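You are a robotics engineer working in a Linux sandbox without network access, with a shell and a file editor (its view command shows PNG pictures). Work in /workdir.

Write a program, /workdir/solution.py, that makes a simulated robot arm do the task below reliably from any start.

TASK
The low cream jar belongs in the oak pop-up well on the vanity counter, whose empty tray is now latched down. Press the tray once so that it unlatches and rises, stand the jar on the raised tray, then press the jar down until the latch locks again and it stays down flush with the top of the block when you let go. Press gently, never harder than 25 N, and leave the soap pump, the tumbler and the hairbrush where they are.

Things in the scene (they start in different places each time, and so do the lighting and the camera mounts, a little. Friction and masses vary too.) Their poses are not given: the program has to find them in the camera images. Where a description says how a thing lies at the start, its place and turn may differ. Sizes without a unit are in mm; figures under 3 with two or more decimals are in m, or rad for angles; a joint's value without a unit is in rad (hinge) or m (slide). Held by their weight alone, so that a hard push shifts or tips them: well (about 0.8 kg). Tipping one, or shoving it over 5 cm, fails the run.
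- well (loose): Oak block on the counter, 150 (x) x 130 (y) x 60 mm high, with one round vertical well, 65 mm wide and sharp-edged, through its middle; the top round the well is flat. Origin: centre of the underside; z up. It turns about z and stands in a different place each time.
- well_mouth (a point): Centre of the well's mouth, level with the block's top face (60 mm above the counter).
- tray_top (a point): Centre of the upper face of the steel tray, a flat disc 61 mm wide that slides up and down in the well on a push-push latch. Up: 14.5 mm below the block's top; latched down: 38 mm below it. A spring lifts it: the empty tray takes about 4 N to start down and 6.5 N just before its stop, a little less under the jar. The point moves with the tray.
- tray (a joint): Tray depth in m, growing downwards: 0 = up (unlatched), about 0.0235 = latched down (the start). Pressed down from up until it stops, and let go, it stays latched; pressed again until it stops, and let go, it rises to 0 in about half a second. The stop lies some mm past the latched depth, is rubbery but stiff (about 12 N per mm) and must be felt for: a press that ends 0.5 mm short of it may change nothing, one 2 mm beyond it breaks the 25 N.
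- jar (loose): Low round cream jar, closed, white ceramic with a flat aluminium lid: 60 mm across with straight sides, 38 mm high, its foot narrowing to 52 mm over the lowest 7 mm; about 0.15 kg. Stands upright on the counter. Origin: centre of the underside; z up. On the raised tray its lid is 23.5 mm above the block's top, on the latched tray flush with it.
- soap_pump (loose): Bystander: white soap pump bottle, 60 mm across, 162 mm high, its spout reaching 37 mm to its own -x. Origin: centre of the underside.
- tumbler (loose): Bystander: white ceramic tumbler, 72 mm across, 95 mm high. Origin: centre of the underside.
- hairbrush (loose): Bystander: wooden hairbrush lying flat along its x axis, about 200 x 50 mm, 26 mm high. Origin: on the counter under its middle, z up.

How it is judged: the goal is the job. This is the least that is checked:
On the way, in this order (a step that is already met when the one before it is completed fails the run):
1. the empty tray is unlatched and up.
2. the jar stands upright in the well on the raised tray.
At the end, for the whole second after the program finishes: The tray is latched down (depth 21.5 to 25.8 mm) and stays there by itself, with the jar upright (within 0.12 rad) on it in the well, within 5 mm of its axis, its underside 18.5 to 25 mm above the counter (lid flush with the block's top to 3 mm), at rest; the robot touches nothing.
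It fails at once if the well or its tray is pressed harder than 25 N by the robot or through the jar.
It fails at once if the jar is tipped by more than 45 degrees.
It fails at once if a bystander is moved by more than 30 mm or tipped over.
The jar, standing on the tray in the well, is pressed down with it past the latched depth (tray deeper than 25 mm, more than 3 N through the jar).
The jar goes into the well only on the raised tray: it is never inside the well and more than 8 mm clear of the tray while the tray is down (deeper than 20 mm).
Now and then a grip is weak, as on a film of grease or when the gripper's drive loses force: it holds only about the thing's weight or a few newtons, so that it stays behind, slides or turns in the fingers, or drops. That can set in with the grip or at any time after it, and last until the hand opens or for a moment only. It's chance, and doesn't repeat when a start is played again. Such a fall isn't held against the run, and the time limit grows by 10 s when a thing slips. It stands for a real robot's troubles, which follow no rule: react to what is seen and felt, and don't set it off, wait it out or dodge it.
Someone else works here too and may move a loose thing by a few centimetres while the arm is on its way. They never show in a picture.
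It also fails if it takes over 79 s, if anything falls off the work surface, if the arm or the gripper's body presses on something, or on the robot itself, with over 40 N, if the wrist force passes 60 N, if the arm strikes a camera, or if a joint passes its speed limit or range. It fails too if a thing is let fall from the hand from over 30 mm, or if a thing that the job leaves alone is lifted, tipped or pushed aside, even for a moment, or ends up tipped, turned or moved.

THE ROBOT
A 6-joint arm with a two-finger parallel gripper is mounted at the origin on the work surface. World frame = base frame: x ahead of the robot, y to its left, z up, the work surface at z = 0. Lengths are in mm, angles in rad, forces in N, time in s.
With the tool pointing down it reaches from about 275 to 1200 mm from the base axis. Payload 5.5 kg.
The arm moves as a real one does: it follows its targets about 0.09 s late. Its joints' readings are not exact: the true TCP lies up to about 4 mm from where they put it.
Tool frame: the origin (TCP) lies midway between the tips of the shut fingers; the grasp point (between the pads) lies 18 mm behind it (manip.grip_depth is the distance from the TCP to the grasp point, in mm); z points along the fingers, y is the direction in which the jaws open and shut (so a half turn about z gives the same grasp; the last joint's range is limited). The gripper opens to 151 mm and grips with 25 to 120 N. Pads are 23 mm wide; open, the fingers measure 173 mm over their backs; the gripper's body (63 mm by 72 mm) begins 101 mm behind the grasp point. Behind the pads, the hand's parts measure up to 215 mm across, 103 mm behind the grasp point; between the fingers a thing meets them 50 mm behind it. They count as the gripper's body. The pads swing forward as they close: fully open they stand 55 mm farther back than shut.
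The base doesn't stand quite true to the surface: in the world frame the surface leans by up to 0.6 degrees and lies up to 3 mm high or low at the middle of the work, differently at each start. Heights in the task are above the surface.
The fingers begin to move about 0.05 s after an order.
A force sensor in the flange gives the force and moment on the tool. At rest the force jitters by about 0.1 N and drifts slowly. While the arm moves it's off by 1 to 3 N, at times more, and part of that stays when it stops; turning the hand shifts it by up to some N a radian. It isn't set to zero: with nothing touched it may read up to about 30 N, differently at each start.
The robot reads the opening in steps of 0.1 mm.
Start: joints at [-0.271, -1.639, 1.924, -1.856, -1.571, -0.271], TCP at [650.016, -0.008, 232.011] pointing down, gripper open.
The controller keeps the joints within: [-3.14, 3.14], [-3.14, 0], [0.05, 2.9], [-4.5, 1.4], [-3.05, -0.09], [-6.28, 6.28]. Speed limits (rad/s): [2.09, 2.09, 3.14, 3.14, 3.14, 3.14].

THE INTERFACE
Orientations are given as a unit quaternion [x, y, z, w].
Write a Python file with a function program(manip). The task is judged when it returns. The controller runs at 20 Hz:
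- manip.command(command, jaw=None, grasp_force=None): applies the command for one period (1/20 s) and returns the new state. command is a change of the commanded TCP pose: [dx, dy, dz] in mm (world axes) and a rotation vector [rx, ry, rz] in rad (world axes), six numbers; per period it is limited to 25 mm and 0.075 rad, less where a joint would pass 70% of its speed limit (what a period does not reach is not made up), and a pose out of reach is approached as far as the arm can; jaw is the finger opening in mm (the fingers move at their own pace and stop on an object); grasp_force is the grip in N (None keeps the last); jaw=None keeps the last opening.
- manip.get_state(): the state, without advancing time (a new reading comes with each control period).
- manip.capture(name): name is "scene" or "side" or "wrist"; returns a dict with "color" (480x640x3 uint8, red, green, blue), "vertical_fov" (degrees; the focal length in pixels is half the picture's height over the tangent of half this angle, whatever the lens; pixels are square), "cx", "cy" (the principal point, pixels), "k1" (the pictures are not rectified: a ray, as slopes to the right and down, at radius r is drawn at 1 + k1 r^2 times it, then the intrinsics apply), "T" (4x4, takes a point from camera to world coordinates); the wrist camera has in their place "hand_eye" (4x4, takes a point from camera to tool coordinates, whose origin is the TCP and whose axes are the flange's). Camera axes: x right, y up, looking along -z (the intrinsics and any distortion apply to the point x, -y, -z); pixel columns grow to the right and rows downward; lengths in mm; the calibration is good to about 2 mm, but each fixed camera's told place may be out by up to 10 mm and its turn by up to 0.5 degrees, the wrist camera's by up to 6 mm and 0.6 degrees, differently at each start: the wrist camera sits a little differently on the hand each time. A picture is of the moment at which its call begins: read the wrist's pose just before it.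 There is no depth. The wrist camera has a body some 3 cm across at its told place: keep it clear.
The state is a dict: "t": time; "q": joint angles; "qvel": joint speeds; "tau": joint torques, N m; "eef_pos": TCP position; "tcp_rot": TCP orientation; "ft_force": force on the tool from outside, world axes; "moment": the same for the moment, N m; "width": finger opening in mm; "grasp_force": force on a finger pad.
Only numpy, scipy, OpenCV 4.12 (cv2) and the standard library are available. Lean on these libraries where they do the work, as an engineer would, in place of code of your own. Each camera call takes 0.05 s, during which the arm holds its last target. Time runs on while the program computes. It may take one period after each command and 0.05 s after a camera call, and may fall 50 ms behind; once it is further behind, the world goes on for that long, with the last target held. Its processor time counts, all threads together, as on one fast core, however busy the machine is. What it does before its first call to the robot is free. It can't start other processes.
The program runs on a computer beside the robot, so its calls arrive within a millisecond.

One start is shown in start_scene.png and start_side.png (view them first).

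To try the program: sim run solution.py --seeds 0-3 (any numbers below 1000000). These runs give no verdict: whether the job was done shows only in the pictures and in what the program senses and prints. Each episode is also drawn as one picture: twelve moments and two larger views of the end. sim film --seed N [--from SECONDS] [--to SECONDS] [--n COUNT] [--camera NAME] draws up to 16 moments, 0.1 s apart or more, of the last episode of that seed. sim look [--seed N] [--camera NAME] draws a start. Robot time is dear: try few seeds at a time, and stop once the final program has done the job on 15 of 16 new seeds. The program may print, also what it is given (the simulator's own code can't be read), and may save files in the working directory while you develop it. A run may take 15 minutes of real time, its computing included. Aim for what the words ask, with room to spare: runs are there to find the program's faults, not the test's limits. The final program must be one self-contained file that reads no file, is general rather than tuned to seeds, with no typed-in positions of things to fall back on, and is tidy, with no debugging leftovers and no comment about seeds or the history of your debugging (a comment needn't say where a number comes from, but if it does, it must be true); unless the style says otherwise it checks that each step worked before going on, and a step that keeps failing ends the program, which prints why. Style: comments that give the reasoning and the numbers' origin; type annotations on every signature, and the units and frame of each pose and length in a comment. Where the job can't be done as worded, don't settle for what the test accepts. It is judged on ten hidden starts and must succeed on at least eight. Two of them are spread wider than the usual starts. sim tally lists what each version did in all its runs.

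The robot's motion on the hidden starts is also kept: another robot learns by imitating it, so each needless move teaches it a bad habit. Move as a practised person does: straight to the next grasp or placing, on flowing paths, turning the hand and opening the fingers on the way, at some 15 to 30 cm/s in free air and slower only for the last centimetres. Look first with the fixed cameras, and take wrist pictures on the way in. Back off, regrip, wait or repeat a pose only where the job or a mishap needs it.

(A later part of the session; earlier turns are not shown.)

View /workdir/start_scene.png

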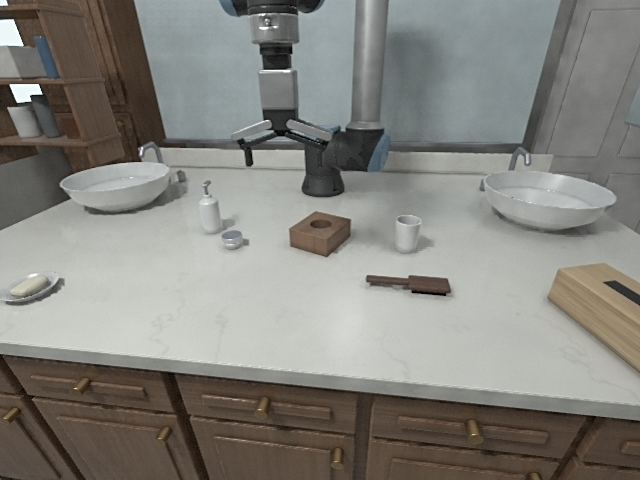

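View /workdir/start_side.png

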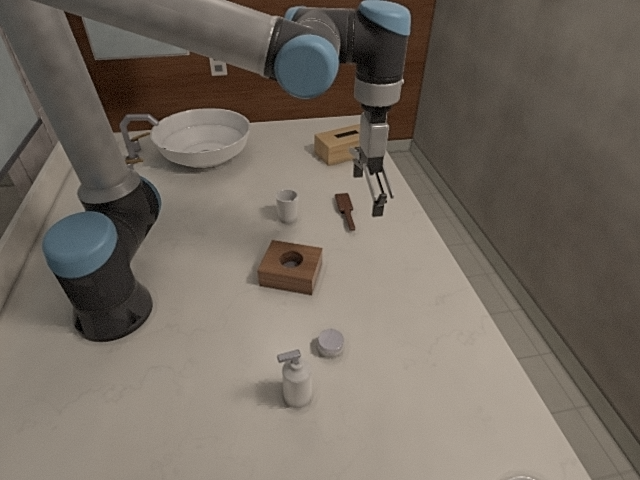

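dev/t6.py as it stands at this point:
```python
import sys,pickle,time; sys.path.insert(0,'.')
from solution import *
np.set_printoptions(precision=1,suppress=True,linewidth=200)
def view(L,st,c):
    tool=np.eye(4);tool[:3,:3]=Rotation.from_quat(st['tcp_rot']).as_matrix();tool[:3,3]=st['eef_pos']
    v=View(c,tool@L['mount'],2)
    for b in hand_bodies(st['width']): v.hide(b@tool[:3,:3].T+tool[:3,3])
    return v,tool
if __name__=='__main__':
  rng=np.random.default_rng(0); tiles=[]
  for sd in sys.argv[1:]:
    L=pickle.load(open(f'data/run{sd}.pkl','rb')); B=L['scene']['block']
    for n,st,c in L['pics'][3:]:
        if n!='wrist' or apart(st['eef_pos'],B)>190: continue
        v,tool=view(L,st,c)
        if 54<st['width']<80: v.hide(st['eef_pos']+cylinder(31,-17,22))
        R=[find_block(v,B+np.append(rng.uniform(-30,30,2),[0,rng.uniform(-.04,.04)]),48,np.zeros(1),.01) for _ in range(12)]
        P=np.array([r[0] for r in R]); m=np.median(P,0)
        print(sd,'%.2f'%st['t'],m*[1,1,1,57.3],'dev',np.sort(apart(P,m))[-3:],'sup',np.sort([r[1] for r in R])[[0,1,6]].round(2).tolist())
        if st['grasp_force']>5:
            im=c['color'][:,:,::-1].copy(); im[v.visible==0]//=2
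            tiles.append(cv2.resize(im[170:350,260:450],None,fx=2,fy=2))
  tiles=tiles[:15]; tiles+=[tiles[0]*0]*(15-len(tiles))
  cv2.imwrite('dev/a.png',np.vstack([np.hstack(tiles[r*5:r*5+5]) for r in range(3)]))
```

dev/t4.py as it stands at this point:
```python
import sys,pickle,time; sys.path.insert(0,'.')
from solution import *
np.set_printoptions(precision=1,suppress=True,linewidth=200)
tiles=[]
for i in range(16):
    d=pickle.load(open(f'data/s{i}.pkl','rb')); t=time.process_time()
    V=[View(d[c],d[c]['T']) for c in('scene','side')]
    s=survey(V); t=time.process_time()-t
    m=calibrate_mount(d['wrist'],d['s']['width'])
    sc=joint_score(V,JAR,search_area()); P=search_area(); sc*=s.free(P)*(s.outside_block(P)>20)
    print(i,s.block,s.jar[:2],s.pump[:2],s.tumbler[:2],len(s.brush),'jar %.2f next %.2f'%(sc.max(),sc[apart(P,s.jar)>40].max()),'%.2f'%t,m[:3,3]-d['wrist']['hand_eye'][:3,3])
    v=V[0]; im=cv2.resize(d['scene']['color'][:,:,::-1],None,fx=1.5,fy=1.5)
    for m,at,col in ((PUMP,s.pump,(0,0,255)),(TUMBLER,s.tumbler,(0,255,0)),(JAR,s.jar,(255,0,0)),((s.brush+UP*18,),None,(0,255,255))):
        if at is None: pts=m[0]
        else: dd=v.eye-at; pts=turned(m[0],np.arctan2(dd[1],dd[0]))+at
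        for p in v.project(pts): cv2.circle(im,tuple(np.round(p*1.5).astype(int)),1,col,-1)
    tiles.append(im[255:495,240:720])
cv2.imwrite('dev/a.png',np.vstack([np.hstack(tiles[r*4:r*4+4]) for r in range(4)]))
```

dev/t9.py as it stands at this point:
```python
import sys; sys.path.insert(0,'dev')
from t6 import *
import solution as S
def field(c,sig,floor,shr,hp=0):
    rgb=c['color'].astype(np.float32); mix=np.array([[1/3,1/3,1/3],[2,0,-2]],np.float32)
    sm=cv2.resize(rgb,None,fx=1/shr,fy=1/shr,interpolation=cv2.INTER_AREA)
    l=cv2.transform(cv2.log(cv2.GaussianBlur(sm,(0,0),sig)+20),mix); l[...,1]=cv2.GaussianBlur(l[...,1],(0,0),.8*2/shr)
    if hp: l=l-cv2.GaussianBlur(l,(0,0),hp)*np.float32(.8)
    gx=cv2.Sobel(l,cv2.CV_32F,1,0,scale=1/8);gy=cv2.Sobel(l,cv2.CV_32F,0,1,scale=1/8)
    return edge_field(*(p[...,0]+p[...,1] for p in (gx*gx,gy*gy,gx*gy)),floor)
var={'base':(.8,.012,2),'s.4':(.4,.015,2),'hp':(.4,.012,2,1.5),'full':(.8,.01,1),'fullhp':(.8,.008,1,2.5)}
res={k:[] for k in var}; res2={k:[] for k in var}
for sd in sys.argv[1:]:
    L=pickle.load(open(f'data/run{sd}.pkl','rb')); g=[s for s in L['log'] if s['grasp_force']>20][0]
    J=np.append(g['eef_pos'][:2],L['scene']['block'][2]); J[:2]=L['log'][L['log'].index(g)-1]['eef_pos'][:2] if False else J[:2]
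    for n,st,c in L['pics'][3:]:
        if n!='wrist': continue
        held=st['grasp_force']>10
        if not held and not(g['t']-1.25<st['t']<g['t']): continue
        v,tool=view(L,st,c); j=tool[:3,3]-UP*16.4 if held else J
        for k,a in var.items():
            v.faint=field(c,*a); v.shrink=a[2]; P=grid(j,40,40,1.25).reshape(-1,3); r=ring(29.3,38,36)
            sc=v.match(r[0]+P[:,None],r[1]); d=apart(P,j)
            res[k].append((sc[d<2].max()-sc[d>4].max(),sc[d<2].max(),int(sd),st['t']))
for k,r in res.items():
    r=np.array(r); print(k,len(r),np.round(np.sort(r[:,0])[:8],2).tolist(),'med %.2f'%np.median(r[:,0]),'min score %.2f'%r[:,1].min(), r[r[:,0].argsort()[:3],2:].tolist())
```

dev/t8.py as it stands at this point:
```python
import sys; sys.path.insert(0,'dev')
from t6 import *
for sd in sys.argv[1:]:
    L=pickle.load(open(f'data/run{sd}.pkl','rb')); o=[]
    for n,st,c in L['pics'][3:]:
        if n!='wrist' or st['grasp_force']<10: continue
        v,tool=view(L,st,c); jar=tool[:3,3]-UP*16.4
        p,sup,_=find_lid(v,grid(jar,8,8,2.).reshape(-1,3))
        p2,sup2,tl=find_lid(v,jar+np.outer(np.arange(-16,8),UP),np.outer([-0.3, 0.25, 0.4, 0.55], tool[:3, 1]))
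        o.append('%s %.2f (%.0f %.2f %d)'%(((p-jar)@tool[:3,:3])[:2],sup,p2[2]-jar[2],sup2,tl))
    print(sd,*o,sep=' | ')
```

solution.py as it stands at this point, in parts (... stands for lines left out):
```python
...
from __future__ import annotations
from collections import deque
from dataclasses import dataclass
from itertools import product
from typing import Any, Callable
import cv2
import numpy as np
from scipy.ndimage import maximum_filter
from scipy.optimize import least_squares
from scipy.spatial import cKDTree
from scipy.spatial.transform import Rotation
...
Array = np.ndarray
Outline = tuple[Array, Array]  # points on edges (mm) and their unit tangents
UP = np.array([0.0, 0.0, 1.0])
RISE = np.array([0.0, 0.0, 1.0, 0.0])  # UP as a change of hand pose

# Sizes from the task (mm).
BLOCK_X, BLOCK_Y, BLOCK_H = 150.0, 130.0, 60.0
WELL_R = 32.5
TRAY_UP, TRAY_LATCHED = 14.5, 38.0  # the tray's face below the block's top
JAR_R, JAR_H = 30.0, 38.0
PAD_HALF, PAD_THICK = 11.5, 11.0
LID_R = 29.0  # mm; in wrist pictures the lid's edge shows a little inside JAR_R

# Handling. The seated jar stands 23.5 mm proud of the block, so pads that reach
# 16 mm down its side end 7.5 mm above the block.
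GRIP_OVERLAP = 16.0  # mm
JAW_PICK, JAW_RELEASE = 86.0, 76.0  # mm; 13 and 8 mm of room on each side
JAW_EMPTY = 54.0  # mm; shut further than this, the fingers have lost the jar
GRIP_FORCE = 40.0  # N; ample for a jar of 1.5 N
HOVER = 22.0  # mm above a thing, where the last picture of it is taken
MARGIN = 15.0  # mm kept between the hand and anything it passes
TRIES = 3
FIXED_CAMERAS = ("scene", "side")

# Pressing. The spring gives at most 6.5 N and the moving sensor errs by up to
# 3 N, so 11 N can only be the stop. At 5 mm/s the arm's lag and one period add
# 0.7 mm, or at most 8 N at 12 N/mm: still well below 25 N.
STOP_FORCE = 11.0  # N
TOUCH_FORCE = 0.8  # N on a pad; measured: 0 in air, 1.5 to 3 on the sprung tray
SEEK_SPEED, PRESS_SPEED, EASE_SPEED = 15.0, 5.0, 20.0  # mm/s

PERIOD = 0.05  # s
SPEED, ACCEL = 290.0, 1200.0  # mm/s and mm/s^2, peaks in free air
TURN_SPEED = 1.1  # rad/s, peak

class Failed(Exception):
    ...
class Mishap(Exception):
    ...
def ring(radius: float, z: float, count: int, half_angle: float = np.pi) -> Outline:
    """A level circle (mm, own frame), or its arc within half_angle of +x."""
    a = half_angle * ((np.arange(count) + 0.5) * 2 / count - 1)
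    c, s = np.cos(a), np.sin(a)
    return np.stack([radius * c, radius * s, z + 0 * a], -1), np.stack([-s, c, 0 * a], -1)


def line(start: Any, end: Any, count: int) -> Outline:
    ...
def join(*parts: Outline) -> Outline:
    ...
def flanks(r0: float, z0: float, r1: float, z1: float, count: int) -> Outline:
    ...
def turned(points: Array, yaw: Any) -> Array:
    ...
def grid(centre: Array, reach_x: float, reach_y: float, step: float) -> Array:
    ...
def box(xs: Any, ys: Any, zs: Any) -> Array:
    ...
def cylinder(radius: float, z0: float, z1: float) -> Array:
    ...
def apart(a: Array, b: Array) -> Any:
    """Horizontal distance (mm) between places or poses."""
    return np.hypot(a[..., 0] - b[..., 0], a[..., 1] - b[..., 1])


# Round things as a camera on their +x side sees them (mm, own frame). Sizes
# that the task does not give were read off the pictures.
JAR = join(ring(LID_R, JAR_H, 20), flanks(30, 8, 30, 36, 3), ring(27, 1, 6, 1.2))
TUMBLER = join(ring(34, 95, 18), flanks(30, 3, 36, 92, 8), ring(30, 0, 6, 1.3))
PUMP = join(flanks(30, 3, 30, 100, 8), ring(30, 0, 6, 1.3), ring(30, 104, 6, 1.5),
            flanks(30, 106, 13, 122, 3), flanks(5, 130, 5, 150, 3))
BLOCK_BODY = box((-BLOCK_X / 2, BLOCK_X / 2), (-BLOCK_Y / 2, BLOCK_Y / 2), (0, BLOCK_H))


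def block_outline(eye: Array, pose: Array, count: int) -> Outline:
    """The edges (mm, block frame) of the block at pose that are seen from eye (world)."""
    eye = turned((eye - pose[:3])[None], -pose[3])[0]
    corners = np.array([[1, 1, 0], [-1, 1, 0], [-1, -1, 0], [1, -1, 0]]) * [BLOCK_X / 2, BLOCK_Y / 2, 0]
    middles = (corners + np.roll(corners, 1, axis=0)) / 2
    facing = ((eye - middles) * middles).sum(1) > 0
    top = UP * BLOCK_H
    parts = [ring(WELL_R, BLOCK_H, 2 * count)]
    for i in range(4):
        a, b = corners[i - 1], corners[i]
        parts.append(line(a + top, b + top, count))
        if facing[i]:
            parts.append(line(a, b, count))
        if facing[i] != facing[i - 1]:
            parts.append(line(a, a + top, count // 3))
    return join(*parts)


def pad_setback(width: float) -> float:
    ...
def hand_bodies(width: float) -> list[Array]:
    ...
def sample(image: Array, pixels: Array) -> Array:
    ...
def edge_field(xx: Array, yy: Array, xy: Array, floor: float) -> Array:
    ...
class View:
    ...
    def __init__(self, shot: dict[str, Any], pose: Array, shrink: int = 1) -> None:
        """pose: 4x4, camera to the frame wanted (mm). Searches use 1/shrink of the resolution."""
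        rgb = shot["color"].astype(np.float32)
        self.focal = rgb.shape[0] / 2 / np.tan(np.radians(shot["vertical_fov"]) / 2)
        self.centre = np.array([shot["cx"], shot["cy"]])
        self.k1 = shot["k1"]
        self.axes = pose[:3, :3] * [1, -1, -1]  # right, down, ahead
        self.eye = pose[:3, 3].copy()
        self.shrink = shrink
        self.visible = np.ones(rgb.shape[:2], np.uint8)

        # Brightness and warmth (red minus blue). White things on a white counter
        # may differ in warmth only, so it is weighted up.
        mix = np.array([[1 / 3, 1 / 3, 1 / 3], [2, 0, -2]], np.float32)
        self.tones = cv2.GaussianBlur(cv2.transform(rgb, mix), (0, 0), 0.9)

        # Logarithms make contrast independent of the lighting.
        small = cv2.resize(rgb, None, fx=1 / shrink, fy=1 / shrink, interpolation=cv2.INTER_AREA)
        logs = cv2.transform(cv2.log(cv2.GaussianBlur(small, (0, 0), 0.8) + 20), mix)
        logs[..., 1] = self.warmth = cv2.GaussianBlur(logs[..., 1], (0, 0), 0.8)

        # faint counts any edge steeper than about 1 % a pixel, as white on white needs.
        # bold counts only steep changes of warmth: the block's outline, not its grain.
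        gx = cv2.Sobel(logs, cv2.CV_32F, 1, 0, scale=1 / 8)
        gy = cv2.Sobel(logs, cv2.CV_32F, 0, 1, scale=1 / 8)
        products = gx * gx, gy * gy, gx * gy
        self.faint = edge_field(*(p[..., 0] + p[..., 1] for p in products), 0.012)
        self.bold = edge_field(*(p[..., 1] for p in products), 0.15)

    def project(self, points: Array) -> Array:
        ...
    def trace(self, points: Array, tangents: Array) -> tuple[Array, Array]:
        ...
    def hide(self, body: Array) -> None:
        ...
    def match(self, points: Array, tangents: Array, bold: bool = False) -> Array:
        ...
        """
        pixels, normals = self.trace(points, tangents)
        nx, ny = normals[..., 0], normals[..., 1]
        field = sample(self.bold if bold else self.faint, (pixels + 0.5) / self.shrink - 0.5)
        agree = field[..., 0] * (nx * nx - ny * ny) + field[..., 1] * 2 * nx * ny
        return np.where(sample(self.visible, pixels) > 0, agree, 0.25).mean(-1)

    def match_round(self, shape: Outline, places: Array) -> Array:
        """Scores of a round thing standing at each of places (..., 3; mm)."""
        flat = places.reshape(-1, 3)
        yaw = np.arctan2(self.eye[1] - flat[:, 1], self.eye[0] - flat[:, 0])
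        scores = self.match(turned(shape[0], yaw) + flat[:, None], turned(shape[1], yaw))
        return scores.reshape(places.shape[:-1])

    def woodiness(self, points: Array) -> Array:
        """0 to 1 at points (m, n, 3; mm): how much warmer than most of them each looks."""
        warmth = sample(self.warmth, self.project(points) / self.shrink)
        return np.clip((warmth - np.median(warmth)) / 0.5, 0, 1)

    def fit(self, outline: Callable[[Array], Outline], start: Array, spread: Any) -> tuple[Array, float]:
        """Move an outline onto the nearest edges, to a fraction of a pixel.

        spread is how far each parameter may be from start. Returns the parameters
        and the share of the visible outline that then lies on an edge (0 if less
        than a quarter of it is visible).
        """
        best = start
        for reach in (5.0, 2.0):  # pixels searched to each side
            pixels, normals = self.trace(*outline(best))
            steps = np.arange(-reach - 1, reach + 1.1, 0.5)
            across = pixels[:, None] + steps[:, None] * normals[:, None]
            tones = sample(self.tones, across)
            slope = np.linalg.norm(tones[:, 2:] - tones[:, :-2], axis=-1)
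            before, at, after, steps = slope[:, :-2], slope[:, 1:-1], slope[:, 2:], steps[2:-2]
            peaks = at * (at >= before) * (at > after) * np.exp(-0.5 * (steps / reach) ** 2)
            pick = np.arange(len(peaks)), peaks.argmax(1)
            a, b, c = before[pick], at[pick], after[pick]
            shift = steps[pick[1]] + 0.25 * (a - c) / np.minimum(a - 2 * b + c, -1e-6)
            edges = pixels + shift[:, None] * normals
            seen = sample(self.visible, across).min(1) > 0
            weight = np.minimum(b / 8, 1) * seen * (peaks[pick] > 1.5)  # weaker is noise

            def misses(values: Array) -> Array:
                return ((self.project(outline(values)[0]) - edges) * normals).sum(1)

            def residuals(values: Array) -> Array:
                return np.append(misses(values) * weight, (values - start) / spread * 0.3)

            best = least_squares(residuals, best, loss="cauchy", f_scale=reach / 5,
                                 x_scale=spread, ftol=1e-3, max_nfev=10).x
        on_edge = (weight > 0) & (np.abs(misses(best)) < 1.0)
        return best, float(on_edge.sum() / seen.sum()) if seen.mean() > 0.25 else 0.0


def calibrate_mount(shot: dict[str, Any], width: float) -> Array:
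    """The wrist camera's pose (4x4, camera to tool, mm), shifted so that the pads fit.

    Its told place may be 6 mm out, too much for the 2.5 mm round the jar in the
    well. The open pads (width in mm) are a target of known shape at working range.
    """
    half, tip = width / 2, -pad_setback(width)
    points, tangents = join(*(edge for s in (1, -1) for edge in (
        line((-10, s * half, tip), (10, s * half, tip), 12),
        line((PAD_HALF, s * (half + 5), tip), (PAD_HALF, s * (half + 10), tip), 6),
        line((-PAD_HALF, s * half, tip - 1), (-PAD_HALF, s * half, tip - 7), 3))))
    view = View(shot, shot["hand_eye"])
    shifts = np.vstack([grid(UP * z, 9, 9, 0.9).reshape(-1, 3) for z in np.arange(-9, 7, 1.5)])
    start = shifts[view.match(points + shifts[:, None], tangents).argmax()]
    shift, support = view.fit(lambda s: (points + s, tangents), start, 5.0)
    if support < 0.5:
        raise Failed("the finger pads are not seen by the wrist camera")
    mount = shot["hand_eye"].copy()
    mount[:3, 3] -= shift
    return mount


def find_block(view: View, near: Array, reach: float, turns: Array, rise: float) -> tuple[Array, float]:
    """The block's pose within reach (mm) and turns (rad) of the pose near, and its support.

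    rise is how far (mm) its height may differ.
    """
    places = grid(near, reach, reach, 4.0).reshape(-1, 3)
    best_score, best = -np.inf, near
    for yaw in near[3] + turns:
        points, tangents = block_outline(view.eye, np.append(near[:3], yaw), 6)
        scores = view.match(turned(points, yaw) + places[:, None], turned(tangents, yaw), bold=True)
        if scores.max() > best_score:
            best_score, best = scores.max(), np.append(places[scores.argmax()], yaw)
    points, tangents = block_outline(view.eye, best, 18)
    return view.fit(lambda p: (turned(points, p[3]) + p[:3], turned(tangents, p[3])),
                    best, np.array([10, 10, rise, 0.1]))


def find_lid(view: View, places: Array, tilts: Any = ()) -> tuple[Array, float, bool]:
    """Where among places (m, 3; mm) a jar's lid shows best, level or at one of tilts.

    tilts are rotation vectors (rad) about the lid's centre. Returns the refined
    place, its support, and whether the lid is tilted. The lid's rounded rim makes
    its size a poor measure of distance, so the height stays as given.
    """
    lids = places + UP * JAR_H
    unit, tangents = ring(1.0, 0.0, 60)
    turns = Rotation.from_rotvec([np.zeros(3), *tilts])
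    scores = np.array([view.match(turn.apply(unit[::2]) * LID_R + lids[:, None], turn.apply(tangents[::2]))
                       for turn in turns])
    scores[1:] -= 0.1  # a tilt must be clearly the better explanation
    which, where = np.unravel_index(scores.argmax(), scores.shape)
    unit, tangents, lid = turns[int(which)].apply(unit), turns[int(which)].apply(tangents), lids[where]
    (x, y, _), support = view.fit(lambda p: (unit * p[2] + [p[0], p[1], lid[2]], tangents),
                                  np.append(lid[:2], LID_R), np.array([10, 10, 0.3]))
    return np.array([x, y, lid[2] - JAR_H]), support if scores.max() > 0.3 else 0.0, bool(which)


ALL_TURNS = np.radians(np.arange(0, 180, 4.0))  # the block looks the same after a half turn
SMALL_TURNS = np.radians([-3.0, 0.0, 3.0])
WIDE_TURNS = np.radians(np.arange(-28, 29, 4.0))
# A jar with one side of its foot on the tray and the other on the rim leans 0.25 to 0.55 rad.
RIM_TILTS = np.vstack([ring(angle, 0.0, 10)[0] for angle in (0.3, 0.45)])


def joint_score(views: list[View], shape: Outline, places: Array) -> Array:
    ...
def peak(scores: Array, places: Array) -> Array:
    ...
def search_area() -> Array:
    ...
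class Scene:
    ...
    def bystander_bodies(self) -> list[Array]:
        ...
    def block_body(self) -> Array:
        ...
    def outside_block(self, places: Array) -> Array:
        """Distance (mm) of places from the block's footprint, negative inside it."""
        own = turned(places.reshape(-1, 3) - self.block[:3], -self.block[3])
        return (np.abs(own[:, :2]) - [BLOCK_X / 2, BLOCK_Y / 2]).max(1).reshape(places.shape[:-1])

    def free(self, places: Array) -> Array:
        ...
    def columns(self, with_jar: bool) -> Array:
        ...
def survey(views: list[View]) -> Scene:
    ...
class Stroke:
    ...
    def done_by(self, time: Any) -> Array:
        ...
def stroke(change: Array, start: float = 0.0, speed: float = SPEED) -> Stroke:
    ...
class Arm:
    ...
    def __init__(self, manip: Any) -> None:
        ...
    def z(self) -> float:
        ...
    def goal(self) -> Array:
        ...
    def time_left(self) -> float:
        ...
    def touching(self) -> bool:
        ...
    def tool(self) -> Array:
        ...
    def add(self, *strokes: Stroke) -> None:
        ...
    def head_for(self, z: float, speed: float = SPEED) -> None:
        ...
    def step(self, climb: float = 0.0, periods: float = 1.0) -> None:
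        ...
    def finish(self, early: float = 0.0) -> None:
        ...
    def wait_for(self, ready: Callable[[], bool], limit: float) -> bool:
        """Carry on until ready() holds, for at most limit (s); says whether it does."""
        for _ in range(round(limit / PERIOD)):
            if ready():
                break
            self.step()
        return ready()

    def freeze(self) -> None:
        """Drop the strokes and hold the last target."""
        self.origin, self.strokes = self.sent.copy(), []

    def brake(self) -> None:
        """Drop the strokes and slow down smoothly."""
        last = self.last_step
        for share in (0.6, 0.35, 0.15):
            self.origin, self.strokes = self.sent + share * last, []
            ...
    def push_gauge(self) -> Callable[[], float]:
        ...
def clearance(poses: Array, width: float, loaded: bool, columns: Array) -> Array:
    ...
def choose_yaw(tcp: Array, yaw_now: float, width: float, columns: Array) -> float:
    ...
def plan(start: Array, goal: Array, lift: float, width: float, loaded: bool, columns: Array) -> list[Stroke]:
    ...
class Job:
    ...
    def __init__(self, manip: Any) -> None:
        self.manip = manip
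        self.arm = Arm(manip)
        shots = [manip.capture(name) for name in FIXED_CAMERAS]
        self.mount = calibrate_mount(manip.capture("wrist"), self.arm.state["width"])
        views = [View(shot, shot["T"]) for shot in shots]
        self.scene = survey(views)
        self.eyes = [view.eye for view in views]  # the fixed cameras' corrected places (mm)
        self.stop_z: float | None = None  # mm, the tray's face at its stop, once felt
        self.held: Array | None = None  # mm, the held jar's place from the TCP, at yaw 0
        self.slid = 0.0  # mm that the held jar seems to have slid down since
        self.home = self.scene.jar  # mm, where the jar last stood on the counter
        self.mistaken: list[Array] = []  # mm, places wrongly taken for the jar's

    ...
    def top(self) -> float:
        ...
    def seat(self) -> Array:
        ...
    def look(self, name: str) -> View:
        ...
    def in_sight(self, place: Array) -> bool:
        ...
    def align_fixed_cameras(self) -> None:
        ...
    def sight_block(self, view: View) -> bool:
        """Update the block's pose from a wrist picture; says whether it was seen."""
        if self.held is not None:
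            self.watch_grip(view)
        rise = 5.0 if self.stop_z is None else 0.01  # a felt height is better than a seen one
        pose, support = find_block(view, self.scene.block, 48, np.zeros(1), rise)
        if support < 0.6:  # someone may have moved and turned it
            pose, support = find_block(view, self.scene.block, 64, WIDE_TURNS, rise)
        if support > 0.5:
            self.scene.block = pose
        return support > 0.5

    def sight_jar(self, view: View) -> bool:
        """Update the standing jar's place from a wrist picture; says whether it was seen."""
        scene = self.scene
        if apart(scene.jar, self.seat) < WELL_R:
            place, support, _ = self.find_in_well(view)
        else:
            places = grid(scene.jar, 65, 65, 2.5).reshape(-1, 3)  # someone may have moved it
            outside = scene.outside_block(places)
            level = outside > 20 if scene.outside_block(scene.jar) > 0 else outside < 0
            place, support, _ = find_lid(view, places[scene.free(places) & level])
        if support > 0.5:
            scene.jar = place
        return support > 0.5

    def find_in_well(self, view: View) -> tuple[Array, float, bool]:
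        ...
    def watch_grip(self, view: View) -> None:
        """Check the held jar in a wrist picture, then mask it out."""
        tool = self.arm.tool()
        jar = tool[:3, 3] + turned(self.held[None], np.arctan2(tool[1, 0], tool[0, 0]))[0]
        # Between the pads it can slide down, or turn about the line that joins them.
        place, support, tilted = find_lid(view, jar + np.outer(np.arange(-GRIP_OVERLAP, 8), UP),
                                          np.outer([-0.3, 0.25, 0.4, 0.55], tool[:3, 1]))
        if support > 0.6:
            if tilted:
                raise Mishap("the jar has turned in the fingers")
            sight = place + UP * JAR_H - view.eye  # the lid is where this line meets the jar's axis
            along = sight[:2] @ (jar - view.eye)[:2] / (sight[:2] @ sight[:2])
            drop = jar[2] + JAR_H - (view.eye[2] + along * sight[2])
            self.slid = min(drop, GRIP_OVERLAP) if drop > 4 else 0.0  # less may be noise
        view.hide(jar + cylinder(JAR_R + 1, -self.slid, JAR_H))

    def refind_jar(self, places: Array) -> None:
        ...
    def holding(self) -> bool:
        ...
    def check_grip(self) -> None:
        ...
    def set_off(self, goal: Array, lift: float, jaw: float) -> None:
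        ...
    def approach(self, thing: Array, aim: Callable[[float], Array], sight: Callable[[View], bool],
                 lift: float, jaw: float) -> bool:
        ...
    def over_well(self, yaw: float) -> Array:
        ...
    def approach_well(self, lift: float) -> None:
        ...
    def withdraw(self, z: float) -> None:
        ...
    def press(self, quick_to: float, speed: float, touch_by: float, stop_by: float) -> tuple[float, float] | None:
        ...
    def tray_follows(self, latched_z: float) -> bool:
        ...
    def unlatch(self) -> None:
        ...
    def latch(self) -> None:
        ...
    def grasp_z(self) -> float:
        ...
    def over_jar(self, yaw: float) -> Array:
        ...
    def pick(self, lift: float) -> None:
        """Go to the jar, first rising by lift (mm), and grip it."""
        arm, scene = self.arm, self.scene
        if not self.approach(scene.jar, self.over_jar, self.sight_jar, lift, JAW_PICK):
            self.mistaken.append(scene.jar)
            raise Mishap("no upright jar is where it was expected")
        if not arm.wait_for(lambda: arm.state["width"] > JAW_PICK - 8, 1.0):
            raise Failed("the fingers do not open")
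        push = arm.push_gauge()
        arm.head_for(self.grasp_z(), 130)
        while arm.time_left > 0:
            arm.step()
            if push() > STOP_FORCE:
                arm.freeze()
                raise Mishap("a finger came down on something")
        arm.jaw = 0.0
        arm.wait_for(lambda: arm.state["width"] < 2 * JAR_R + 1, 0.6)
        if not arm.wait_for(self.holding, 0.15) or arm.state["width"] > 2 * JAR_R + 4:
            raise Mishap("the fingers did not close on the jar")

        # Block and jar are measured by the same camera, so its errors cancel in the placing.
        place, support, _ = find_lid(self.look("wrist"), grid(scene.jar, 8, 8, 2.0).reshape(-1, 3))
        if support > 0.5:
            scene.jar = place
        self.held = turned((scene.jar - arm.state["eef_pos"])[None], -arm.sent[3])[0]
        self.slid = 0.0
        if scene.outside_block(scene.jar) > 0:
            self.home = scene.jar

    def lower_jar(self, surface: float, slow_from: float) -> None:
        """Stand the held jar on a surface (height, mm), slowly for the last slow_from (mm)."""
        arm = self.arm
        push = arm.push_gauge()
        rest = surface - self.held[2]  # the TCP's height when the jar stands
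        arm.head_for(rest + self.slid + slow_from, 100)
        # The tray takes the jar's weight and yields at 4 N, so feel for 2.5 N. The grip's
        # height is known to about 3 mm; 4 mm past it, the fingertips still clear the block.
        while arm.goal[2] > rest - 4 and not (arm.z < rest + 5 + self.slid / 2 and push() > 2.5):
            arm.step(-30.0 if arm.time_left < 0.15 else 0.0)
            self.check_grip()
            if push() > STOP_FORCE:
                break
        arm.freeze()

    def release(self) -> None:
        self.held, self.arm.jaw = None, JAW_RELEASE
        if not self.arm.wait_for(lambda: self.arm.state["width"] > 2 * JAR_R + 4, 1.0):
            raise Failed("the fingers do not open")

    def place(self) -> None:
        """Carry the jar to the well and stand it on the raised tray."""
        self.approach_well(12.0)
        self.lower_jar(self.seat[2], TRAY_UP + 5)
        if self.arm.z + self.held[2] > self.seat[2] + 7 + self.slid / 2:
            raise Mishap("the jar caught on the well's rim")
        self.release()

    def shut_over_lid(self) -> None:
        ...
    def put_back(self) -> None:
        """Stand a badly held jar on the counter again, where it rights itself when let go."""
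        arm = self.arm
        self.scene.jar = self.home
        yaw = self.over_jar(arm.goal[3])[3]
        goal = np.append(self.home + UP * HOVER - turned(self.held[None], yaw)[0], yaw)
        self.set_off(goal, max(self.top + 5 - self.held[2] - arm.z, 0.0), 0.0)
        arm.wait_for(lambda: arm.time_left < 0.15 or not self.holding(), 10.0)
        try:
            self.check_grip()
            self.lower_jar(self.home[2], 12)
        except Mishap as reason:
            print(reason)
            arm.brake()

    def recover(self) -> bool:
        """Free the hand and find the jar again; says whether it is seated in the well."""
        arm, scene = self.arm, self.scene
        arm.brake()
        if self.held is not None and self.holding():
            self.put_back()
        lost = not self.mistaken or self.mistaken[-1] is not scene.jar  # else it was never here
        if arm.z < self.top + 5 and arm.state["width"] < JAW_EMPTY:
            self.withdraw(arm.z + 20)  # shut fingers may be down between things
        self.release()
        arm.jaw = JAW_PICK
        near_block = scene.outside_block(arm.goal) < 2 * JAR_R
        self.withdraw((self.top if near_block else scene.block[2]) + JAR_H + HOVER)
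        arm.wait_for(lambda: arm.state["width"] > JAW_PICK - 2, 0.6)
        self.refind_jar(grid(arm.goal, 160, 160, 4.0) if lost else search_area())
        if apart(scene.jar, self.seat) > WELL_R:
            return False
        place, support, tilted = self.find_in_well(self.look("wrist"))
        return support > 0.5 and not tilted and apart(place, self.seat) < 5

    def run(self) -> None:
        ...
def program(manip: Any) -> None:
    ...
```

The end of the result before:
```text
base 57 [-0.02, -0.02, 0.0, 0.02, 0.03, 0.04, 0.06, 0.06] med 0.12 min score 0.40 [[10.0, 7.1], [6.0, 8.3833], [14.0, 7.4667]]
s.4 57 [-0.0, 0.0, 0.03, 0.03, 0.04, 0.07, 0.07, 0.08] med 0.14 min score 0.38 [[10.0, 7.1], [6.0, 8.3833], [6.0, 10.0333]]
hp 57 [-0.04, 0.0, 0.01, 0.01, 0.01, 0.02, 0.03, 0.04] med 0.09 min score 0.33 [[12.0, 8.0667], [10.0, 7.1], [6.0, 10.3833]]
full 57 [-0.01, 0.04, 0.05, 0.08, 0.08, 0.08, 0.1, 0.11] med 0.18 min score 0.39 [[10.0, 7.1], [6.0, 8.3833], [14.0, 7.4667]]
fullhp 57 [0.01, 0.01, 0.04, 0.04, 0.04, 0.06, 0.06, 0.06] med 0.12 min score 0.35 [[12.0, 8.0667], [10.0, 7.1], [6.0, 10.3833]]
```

```bash
cd /workdir; export OMP_NUM_THREADS=1; python3 - <<'E'
s=open('dev/t9.py').read()
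s=s.replace("var={'base':(.8,.012,2),'s.4':(.4,.015,2),'hp':(.4,.012,2,1.5),'full':(.8,.01,1),'fullhp':(.8,.008,1,2.5)}",
"""R=ring(29.3,38,36); far=tuple(turned(a,np.pi) for a in ring(29.6,38,18,1.5))
M={'ring':R,'far':join(R,far),'arcs':join(R,ring(30,26,7,.9),ring(30,7,7,.9)),'all':join(R,far,ring(30,26,7,.9),ring(30,7,7,.9)),'all28':join(R,far,ring(30,28,7,.9),ring(29,5,7,.9))}
F={'b':(.8,.012,2),'s':(.4,.012,2),'f':(.8,.008,1),'f6':(.8,.005,1)}
var={(f,m):F[f] for f in F for m in M}""")
s=s.replace("sc=v.match(r[0]+P[:,None],r[1])","sc=v.match_round(M[k[1]],P)").replace("40,40,1.25","20,20,1.25")
open('dev/t10.py','w').write(s)
E
python3 dev/t10.py 0 1 2 3 5 6 8 10 12 14
```

```text
('b', 'ring') 57 [-0.02, 0.0, 0.01, 0.03, 0.04, 0.05, 0.05, 0.06] med 0.12 min score 0.40 [[10.0, 7.1], [14.0, 7.4667], [6.0, 8.3833]]
('b', 'far') 57 [-0.01, 0.0, 0.03, 0.04, 0.04, 0.04, 0.05, 0.06] med 0.12 min score 0.41 [[10.0, 7.1], [14.0, 7.4667], [2.0, 8.475]]
('b', 'arcs') 57 [0.01, 0.01, 0.03, 0.04, 0.04, 0.05, 0.05, 0.05] med 0.10 min score 0.48 [[6.0, 8.3833], [10.0, 7.1], [0.0, 7.9917]]
('b', 'all') 57 [0.04, 0.04, 0.05, 0.06, 0.06, 0.06, 0.06, 0.06] med 0.11 min score 0.45 [[10.0, 7.1], [0.0, 8.3917], [2.0, 8.475]]
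('b', 'all28') 57 [0.03, 0.04, 0.05, 0.05, 0.06, 0.06, 0.06, 0.07] med 0.11 min score 0.45 [[0.0, 8.3917], [10.0, 7.1], [2.0, 8.475]]
('s', 'ring') 57 [-0.0, 0.02, 0.03, 0.03, 0.06, 0.07, 0.07, 0.07] med 0.13 min score 0.41 [[10.0, 7.1], [14.0, 7.4667], [6.0, 8.3833]]
('s', 'far') 57 [0.01, 0.03, 0.04, 0.05, 0.05, 0.05, 0.07, 0.07] med 0.13 min score 0.41 [[10.0, 7.1], [3.0, 6.4083], [14.0, 7.4667]]
('s', 'arcs') 57 [-0.0, 0.04, 0.05, 0.05, 0.07, 0.07, 0.07, 0.08] med 0.11 min score 0.48 [[10.0, 7.1], [6.0, 8.3833], [10.0, 5.95]]
('s', 'all') 57 [0.04, 0.06, 0.06, 0.07, 0.07, 0.07, 0.08, 0.08] med 0.13 min score 0.45 [[10.0, 7.1], [6.0, 8.3833], [5.0, 6.85]]
('s', 'all28') 57 [0.05, 0.07, 0.07, 0.07, 0.07, 0.07, 0.08, 0.08] med 0.13 min score 0.45 [[10.0, 7.1], [0.0, 8.3917], [10.0, 5.95]]
('f', 'ring') 57 [0.01, 0.03, 0.04, 0.07, 0.09, 0.09, 0.09, 0.09] med 0.17 min score 0.43 [[10.0, 7.1], [14.0, 7.4667], [6.0, 10.0333]]
('f', 'far') 57 [0.03, 0.05, 0.07, 0.08, 0.08, 0.09, 0.09, 0.11] med 0.18 min score 0.42 [[6.0, 10.0333], [6.0, 8.3833], [3.0, 6.4083]]
('f', 'arcs') 57 [0.03, 0.07, 0.09, 0.09, 0.09, 0.1, 0.1, 0.1] med 0.15 min score 0.50 [[10.0, 7.1], [10.0, 5.95], [8.0, 8.9833]]
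('f', 'all') 57 [0.08, 0.09, 0.09, 0.09, 0.1, 0.11, 0.11, 0.11] med 0.16 min score 0.47 [[10.0, 5.95], [6.0, 10.0333], [10.0, 7.1]]
('f', 'all28') 57 [0.08, 0.09, 0.09, 0.09, 0.1, 0.1, 0.11, 0.11] med 0.17 min score 0.46 [[6.0, 10.0333], [10.0, 5.95], [10.0, 7.1]]
('f6', 'ring') 57 [-0.0, 0.01, 0.04, 0.05, 0.07, 0.08, 0.08, 0.09] med 0.16 min score 0.45 [[10.0, 7.1], [14.0, 7.4667], [6.0, 8.3833]]
('f6', 'far') 57 [0.02, 0.04, 0.07, 0.07, 0.07, 0.07, 0.08, 0.1] med 0.17 min score 0.44 [[6.0, 10.0333], [6.0, 8.3833], [10.0, 7.1]]
('f6', 'arcs') 57 [0.03, 0.06, 0.06, 0.09, 0.09, 0.09, 0.09, 0.09] med 0.14 min score 0.54 [[10.0, 7.1], [10.0, 5.95], [8.0, 8.9833]]
('f6', 'all') 57 [0.08, 0.08, 0.09, 0.09, 0.09, 0.09, 0.09, 0.1] med 0.15 min score 0.50 [[10.0, 5.95], [6.0, 8.3833], [6.0, 10.0333]]
('f6', 'all28') 57 [0.08, 0.08, 0.09, 0.09, 0.1, 0.1, 0.1, 0.1] med 0.16 min score 0.50 [[6.0, 10.0333], [10.0, 5.95], [6.0, 8.3833]]
```

```bash
cd /workdir; export OMP_NUM_THREADS=1; python3 - <<'E'
s=open('solution.py').read()
def rep(a,b):
    global s
    assert s.count(a)==1,(a,s.count(a)); s=s.replace(a,b)
rep("LID_R = 29.0 ","LID_R = 29.4 ")
rep('''BLOCK_BODY =''','''# From above, the jar's near side shows several arcs that could pass for the lid's edge.
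# So they are in the outline too, and the far edge, which has no double, counts twice.
JAR_FROM_ABOVE = join(ring(LID_R, JAR_H, 28), ring(-LID_R, JAR_H, 14, 1.5),
                      ring(30, 28, 6, 0.9), ring(29, 5, 6, 0.9))
BLOCK_BODY =''')
rep('''"""A level circle (mm, own frame), or its arc within half_angle of +x."""''','''"""A level circle (mm, own frame), or its arc within half_angle of +x (-x if radius < 0)."""''')
rep('''"""The edges (mm, block frame) of the block at pose that are seen from eye (world)."""''','''"""Mouth and silhouette (mm, block frame) of the block at pose, seen from eye (mm, world)."""''')
rep("parts = [ring(WELL_R, BLOCK_H, 2 * count)]","parts = [ring(WELL_R, BLOCK_H, count)]")
rep('''        parts.append(line(a + top, b + top, count))
        if facing[i]:
            parts.append(line(a, b, count))
''','''        parts.append(line(a, b, count) if facing[i] else line(a + top, b + top, count))
''')
rep("np.append(near[:3], yaw), 6)","np.append(near[:3], yaw), 8)")
rep("cv2.GaussianBlur(small, (0, 0), 0.8)","cv2.GaussianBlur(small, (0, 0), 0.8 / shrink)")
a=s.index("    def match_round("); b=s.index("    def woodiness(")
s=s[:a]+'''    def match_round(self, shape: Outline, places: Array, tilt: Array | None = None) -> Array:
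        """Scores of a round thing at each of places (..., 3; mm), maybe tilted (3x3) about its top."""
        flat = places.reshape(-1, 3)
        yaw = np.arctan2(self.eye[1] - flat[:, 1], self.eye[0] - flat[:, 0])
        points, tangents = turned(shape[0], yaw), turned(shape[1], yaw)
        if tilt is not None:
            top = UP * shape[0][:, 2].max()
            points, tangents = (points - top) @ tilt.T + top, tangents @ tilt.T
        return self.match(points + flat[:, None], tangents).reshape(places.shape[:-1])

'''+s[b:]
rep('''    def fit(self, outline: Callable[[Array], Outline], start: Array, spread: Any) -> tuple[Array, float]:
        """Move an outline onto the nearest edges, to a fraction of a pixel.

        spread is how far each parameter may be from start. Returns the parameters
        and the share of the visible outline that then lies on an edge (0 if less
        than a quarter of it is visible).
        """''','''    def fit(self, outline: Callable[[Array], Outline], start: Array, spread: Any,
            first_reach: float, least_seen: float) -> tuple[Array, float]:
        """Move an outline (mm) on to edges within first_reach pixels, to a fraction of a pixel.

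        spread is how far each parameter may be from start. Returns the parameters and
        their support: the share of the visible outline that lies on an edge, or 0 if
        less than the share least_seen of the outline is visible.
        """''')
rep("for reach in (5.0, 2.0):  # pixels searched to each side","for reach in (first_reach, 2.0):")
rep("if seen.mean() > 0.25 else","if seen.mean() > least_seen else")
rep("start, 5.0)\n    if support","start, 5.0, 4.0, 0.5)\n    if support")
rep("np.array([10, 10, rise, 0.1]))","np.array([10, 10, rise, 0.1]), 5.0, 0.35)")
a=s.index("    lids = places + UP * JAR_H"); b=s.index("ALL_TURNS =")
s=s[:a]+'''    turns = [Rotation.from_rotvec(tilt).as_matrix() for tilt in tilts]
    scores = np.array([view.match_round(JAR_FROM_ABOVE, places, turn) for turn in (None, *turns)])
    scores[1:] -= 0.08  # a tilt must be clearly the better explanation
    which, where = np.unravel_index(scores.argmax(), scores.shape)
    unit, tangents = (part @ [np.eye(3), *turns][which].T for part in ring(1.0, 0.0, 60))
    x, y, z = places[where]
    (x, y, _), support = view.fit(lambda p: (unit * p[2] + [p[0], p[1], z + JAR_H], tangents),
                                  np.array([x, y, LID_R]), np.array([2.0, 2.0, 0.2]), 3.0, 0.5)
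    return np.array([x, y, z]), support if scores.max() > 0.3 else 0.0, bool(which)


'''+s[b:]
rep("own = turned(places.reshape(-1, 3) - self.block[:3]","own = turned(places.reshape(-1, 3) - self.block[:3]")
rep("scene.outside_block(arm.goal)","scene.outside_block(arm.goal[:3])")
rep("grid(scene.jar, 65, 65, 2.5)","grid(scene.jar, 58, 58, 2.5)")
rep('''        return support > 0.5

    def sight_jar''','''        return support > 0.5 and not (self.held is not None and self.seems_turned)

    def sight_jar''')
rep('''        if support > 0.6:
            if tilted:
                raise Mishap("the jar has turned in the fingers")
''','''        if tilted and support > 0.5 and self.seems_turned:
            raise Mishap("the jar has turned in the fingers")
        self.seems_turned = tilted and support > 0.5
        if not tilted and support > 0.6:
''')
rep("        self.home = self.scene.jar ","        self.seems_turned = False  # in the last picture; it takes two to be sure\n        self.home = self.scene.jar ")
a=s.index("        # Block and jar are measured"); b=s.index("    def release(")
s=s[:a]+'''        # The jaws have centred the jar one way; the camera measures the other. It will
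        # measure the block too, so its errors cancel in the placing.
        ahead = arm.tool()[:3, 0]
        centre = np.append(arm.state["eef_pos"][:2], scene.jar[2])
        place, support, _ = find_lid(self.look("wrist"), centre + np.outer(np.arange(-10, 11), ahead))
        off = (place - centre) @ ahead if support > 0.5 else 0.0
        self.held = np.array([off, 0.0, centre[2] - arm.z])
        self.slid, self.seems_turned = 0.0, False
        if scene.outside_block(centre) > 0:
            self.home = centre

    def lower_jar(self, surface: float, hard: float) -> None:
        """Stand the held jar on a surface, creeping past the height hard where it could knock (mm)."""
        arm = self.arm
        push = arm.push_gauge()
        rest, knock = surface - self.held[2], hard - self.held[2]  # as heights of the TCP
        arm.head_for(knock + self.slid + 6, 100)
        # The tray takes the jar's weight and yields at 4 N, so feel for 2.5 N. The grip's
        # height is known to about 3 mm; 4 mm past it, the fingertips still clear the block.
        while arm.goal[2] > rest - 4 and not (arm.z < rest + 5 + self.slid / 2 and push() > 2.5):
            creep = SEEK_SPEED if arm.z > min(knock, hard + 5 - self.held[2]) - 2 else 2 * SEEK_SPEED
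            arm.step(-creep if arm.time_left < 0.15 else 0.0)
            self.check_grip()
            if push() > KNOCK_FORCE:
                break
        arm.freeze(yielding=push() > KNOCK_FORCE / 2)

'''+s[b:]
rep("min(knock, hard + 5 - self.held[2]) - 2 else","knock - 2 or knock <= rest else")
rep("self.lower_jar(self.seat[2], TRAY_UP + 5)","self.lower_jar(self.seat[2], self.top)")
rep("self.lower_jar(self.home[2], 12)","self.slid += 6  # a turned jar's foot hangs lower\n            self.lower_jar(self.home[2], self.home[2])")
rep('''    def freeze(self) -> None:
        """Drop the strokes and hold the last target."""
        self.origin, self.strokes = self.sent.copy(), []
''','''    def freeze(self, yielding: bool = False) -> None:
        """Drop the strokes and hold the last target, or, if yielding, the height reached."""
        self.origin, self.strokes = self.sent.copy(), []
        if yielding:  # the target is ahead of the lagging arm and would pull it further in
            self.origin[2] = self.z
            self.last_step = np.zeros(4)
''')
rep('''            if push() > STOP_FORCE:
                arm.freeze()
                raise Mishap("a finger''','''            if push() > KNOCK_FORCE:
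                arm.freeze(yielding=True)
                raise Mishap("a finger''')
rep("TOUCH_FORCE = 0.8","KNOCK_FORCE = 8.0  # N; more than the raised tray and the sensor's error give together\nTOUCH_FORCE = 0.8")
open('solution.py','w').write(s)
E
python3 dev/t6.py 0 1 2 3 5 6 8 10 12 14 | awk '{print}' | sed 's/\[ */[/g' | awk '{ if ($0 ~ /sup \[0\.[0-6]/ || $0 ~ /dev.*[1-9][0-9]?\.[0-9]\]/) print }'; sed -i 's/grid(jar,8,8,2.).reshape(-1,3)/jar+np.outer(np.arange(-10,11),tool[:3,0])/' dev/t8.py; python3 dev/t8.py 0 1 2 3 5 6 8 10 12 14; python3 dev/t4.py | cut -c1-140
```

```text
0 5.54 [586.9  75.    0.9 146.2] dev [0.1 0.1 1.9] sup [0.54, 0.7, 0.73]
1 1.97 [446.9 131.9  -1.1  30.5] dev [1.2 1.2 1.9] sup [0.51, 0.54, 0.72]
1 5.22 [448.4 132.3  -1.1  30.6] dev [0.1 0.2 3. ] sup [0.62, 0.63, 0.66]
1 9.12 [448.3 132.1  -1.1  30.6] dev [0.1 0.1 4.2] sup [0.72, 0.73, 0.76]
2 1.93 [422.7 -43.3  -3.2 151.2] dev [0.1 2.4 2.8] sup [0.66, 0.68, 0.72]
2 2.17 [424.7 -41.1  -3.2 151.3] dev [0.3 0.3 2.5] sup [0.57, 0.91, 0.94]
2 9.88 [425.3 -41.   -3.2 151.3] dev [0.1 0.1 3.8] sup [0.62, 0.98, 1.0]
3 1.46 [434.7  57.3  -5.    5. ] dev [0.1 0.1 0.1] sup [0.0, 0.0, 0.0]
3 1.86 [430.5  55.8  -5.    5.2] dev [0.  0.  5.4] sup [0.72, 0.72, 0.74]
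3 5.81 [435.9  56.9  -5.    5.5] dev [0.2 0.5 0.6] sup [0.6, 0.61, 0.64]
3 7.96 [435.7  57.3  -5.    5.3] dev [1.  1.2 4.6] sup [0.55, 0.56, 0.73]
5 5.70 [615.1 -32.7  -4.1 164.6] dev [0.3 0.3 1.2] sup [0.55, 0.69, 0.75]
5 5.95 [615.2 -33.   -4.1 164.3] dev [0.2 0.9 0.9] sup [0.69, 0.71, 0.75]
5 6.85 [614.9 -33.   -4.1 164.3] dev [0.8  1.6 75.5] sup [0.0, 0.0, 0.78]
5 7.30 [615.  -32.4  -4.1 164.6] dev [0.2 0.5 0.6] sup [0.65, 0.72, 0.81]
5 7.65 [614.5 -33.1  -4.1 164.4] dev [0.1 0.1 1.4] sup [0.54, 0.88, 0.92]
5 8.00 [613.5 -33.2  -4.1 164.5] dev [0.  0.  0.1] sup [0.98, 1.0, 1.0]
5 9.50 [613.3 -33.3  -4.1 164.6] dev [0.1 0.1 0.1] sup [0.96, 0.98, 1.0]
6 10.03 [524.4 130.5   0.8 170.9] dev [0.1 0.1 0.1] sup [0.63, 0.65, 0.66]
8 1.48 [550.8  39.9  -2.1  19.1] dev [0.4 0.5 0.6] sup [0.54, 0.63, 0.64]
8 10.98 [549.4  39.1  -2.1  19.1] dev [0. 0. 0.] sup [0.66, 0.68, 0.69]
10 1.20 [492.9 -37.3  -0.1 155.7] dev [0.  0.1 0.1] sup [0.97, 0.99, 1.0]
10 5.60 [493.7 -37.   -0.1 155.5] dev [1.  1.1 1.1] sup [0.57, 0.59, 0.64]
10 8.05 [493.8 -36.9  -0.1 155.7] dev [0.5 0.9 1. ] sup [0.68, 0.69, 0.73]
10 8.40 [493.  -37.4  -0.1 155.4] dev [0.1 0.6 3.6] sup [0.51, 0.52, 0.56]
12 1.42 [590.9 142.8  -1.3 157.4] dev [5.6 5.6 5.6] sup [0.61, 0.62, 0.89]
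12 4.87 [590.8 141.9  -1.3 157.3] dev [4.2 4.5 4.6] sup [0.62, 0.65, 0.93]
12 5.92 [589.2 141.2  -1.3 157.3] dev [0. 0. 0.] sup [1.0, 1.0, 1.0]
12 7.12 [589.  140.6  -1.3 157.3] dev [0.1 0.2 0.8] sup [0.0, 0.0, 0.0]
12 8.07 [589.7 141.   -1.3 157.3] dev [0.1 0.1 0.1] sup [0.0, 0.0, 0.0]
14 1.47 [529.7 100.4  -2.1  24.3] dev [4.2 4.2 4.2] sup [0.56, 0.61, 0.75]
14 9.42 [527.6  99.   -2.1  24.2] dev [0.1 1.6 2.5] sup [0.51, 0.59, 0.65]
14 10.97 [526.8  98.7  -2.1  24.2] dev [0.1 3.4 3.4] sup [0.65, 0.66, 0.68]
0 | [ 0.3 -0.4] 0.82 (0 0.82 0) | [ 0.1 -0.4] 0.82 (-1 0.79 0) | [ 0.1 -0. ] 0.97 (-1 0.88 0)
1 | [0.2 0.3] 0.94 (0 0.94 0) | [0.5 0.2] 0.86 (-1 0.86 0) | [ 1.1 -0.8] 0.91 (-2 0.91 0) | [1.4 0.5] 0.71 (-1 0.66 0) | [ 1.  -0.1] 0.86 (-2 0.80 0) | [ 0.9 -0.1] 0.97 (-3 0.97 0)
2 | [-0.2  0. ] 0.76 (-2 0.86 0) | [-0.1 -0.2] 0.88 (-1 0.88 0) | [ 0.  -0.6] 0.97 (-2 0.94 0) | [ 0.6 -0.4] 1.00 (-3 1.00 0)
3 | [ 0.1 -0.3] 0.79 (-1 0.85 0) | [-0.3 -0.2] 0.75 (-1 0.72 0) | [0.2 0.3] 0.88 (-1 0.85 0) | [-0.2  0. ] 0.81 (-1 0.81 0)
5 | [ 0.3 -0.4] 0.84 (-1 0.84 0) | [ 0.4 -0.8] 0.84 (-1 0.88 0) | [-0.7 -0.3] 0.94 (-1 0.91 0) | [-0.1  0. ] 0.97 (-1 0.97 0)
6 | [ 0.2 -0. ] 0.88 (-1 0.91 0) | [1.1 0.8] 0.74 (0 0.76 0) | [0.8 0.5] 0.70 (0 0.70 0) | [ 0.  -0.2] 0.94 (-2 0.94 0)
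8 | [-0.1  0.3] 1.00 (1 1.00 0) | [0.4 1.2] 0.94 (1 0.88 0) | [0.5 0.8] 1.00 (0 1.00 0) | [0.1 0.5] 0.97 (0 0.97 0)
10 | [-0.5  0.1] 0.65 (2 0.68 0) | [-0.2  0.3] 0.94 (1 0.94 0) | [-0.6 -0.3] 0.97 (1 0.86 0) | [-0.3  0.1] 1.00 (-3 1.00 0)
12 | [0.2 0.2] 0.91 (0 0.91 0) | [0.2 0.2] 0.65 (-1 0.71 0) | [ 0.1 -0.4] 0.85 (-3 0.85 0)
14 | [-0.1  0.3] 0.85 (0 0.85 0) | [-0.3 -0.2] 0.73 (0 0.73 0) | [-0.3 -0.1] 0.78 (0 0.78 0) | [-0.2 -0.1] 1.00 (-1 1.00 0)
0 [573.3  73.1   0.    2.6] [ 553.5 -171.5] [527.5 361.5] [ 599.  -262.5] 46 jar 1.12 next 0.64 0.52 [ 3.9 -2.2  3.6]
1 [457.9 128.6  -0.    0.5] [404.  439.5] [ 625. -230.] [ 462.5 -295. ] 35 jar 1.16 next 0.56 0.46 [2.9 3.6 3.4]
2 [438.5 -31.7  -0.    2.7] [ 436.5 -243. ] [ 638.  -197.5] [495. 355.] 38 jar 1.21 next 0.71 0.44 [ 5.2 -2.1  1.7]
3 [444.9  52.2  -0.    0.1] [ 508.  -184.5] [ 495. -308.] [488.5 322.5] 45 jar 1.15 next 0.58 0.47 [ 0.5 -0.9  4.6]
4 [495.9  59.    0.    2.6] [475.5 446. ] [ 638.  -236.5] [ 482. -308.] 41 jar 1.25 next 0.62 0.50 [-0.2 -0.8 -3. ]
5 [613.6 -31.9  -0.    2.9] [ 514.5 -191. ] [475.5 316. ] [ 612. -243.] 53 jar 1.21 next 0.66 0.47 [-3.5 -2.5 -0.3]
6 [525.9 135.2   0.    3. ] [ 443. -308.] [ 638.  -249.5] [553.5 342. ] 44 jar 1.01 next 0.52 0.45 [ 1.1 -2.9  5.3]
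7 [466.6 150.6   0.    2.8] [ 599.  -301.5] [ 430. -321.] [456.  400.5] 48 jar 1.38 next 0.64 0.46 [1.4 0.2 2.5]
8 [560.4  35.6  -0.    0.3] [ 410.5 -282. ] [ 579.5 -217. ] [521. 342.] 45 jar 0.89 next 0.69 0.55 [2.5 0.8 3.1]
9 [468.5   3.7  -0.    0.3] [547. 381.] [ 391. -321.] [ 599.  -197.5] 48 jar 1.16 next 0.65 0.53 [ 0.7 -3.4  3.4]
10 [493.5 -25.2  -0.    2.7] [ 469.  -314.5] [ 625.  -236.5] [456.  309.5] 36 jar 0.77 next 0.60 0.47 [ 4.6  3.1 -0.7]
11 [503.5  -0.3  -0.    2.6] [ 696.5 -158.5] [436.5 322.5] [ 501.5 -308. ] 44 jar 1.22 next 0.64 0.49 [ 5.7 -3.2  0.3]
12 [590.6 148.9  -0.    2.8] [566.5 303. ] [ 612.  -249.5] [ 443. -256.] 42 jar 1.09 next 0.64 0.47 [-0.7 -0.7  4.8]
13 [578.6 -10.7  -0.    2.9] [566.5 277. ] [ 475.5 -282. ] [ 599. -269.] 54 jar 1.34 next 0.66 0.43 [ 0.8 -4.2  4.4]
14 [528.4  97.9  -0.    0.4] [ 560.  -236.5] [ 651.  -210.5] [469.  309.5] 54 jar 0.97 next 0.58 0.47 [ 4.  -2.3  2.2]
15 [503.  130.5  -0.    2.6] [ 469. -334.] [475.5 303. ] [ 612. -217.] 49 jar 1.11 next 0.67 0.46 [0.9 4.4 4.7]
```

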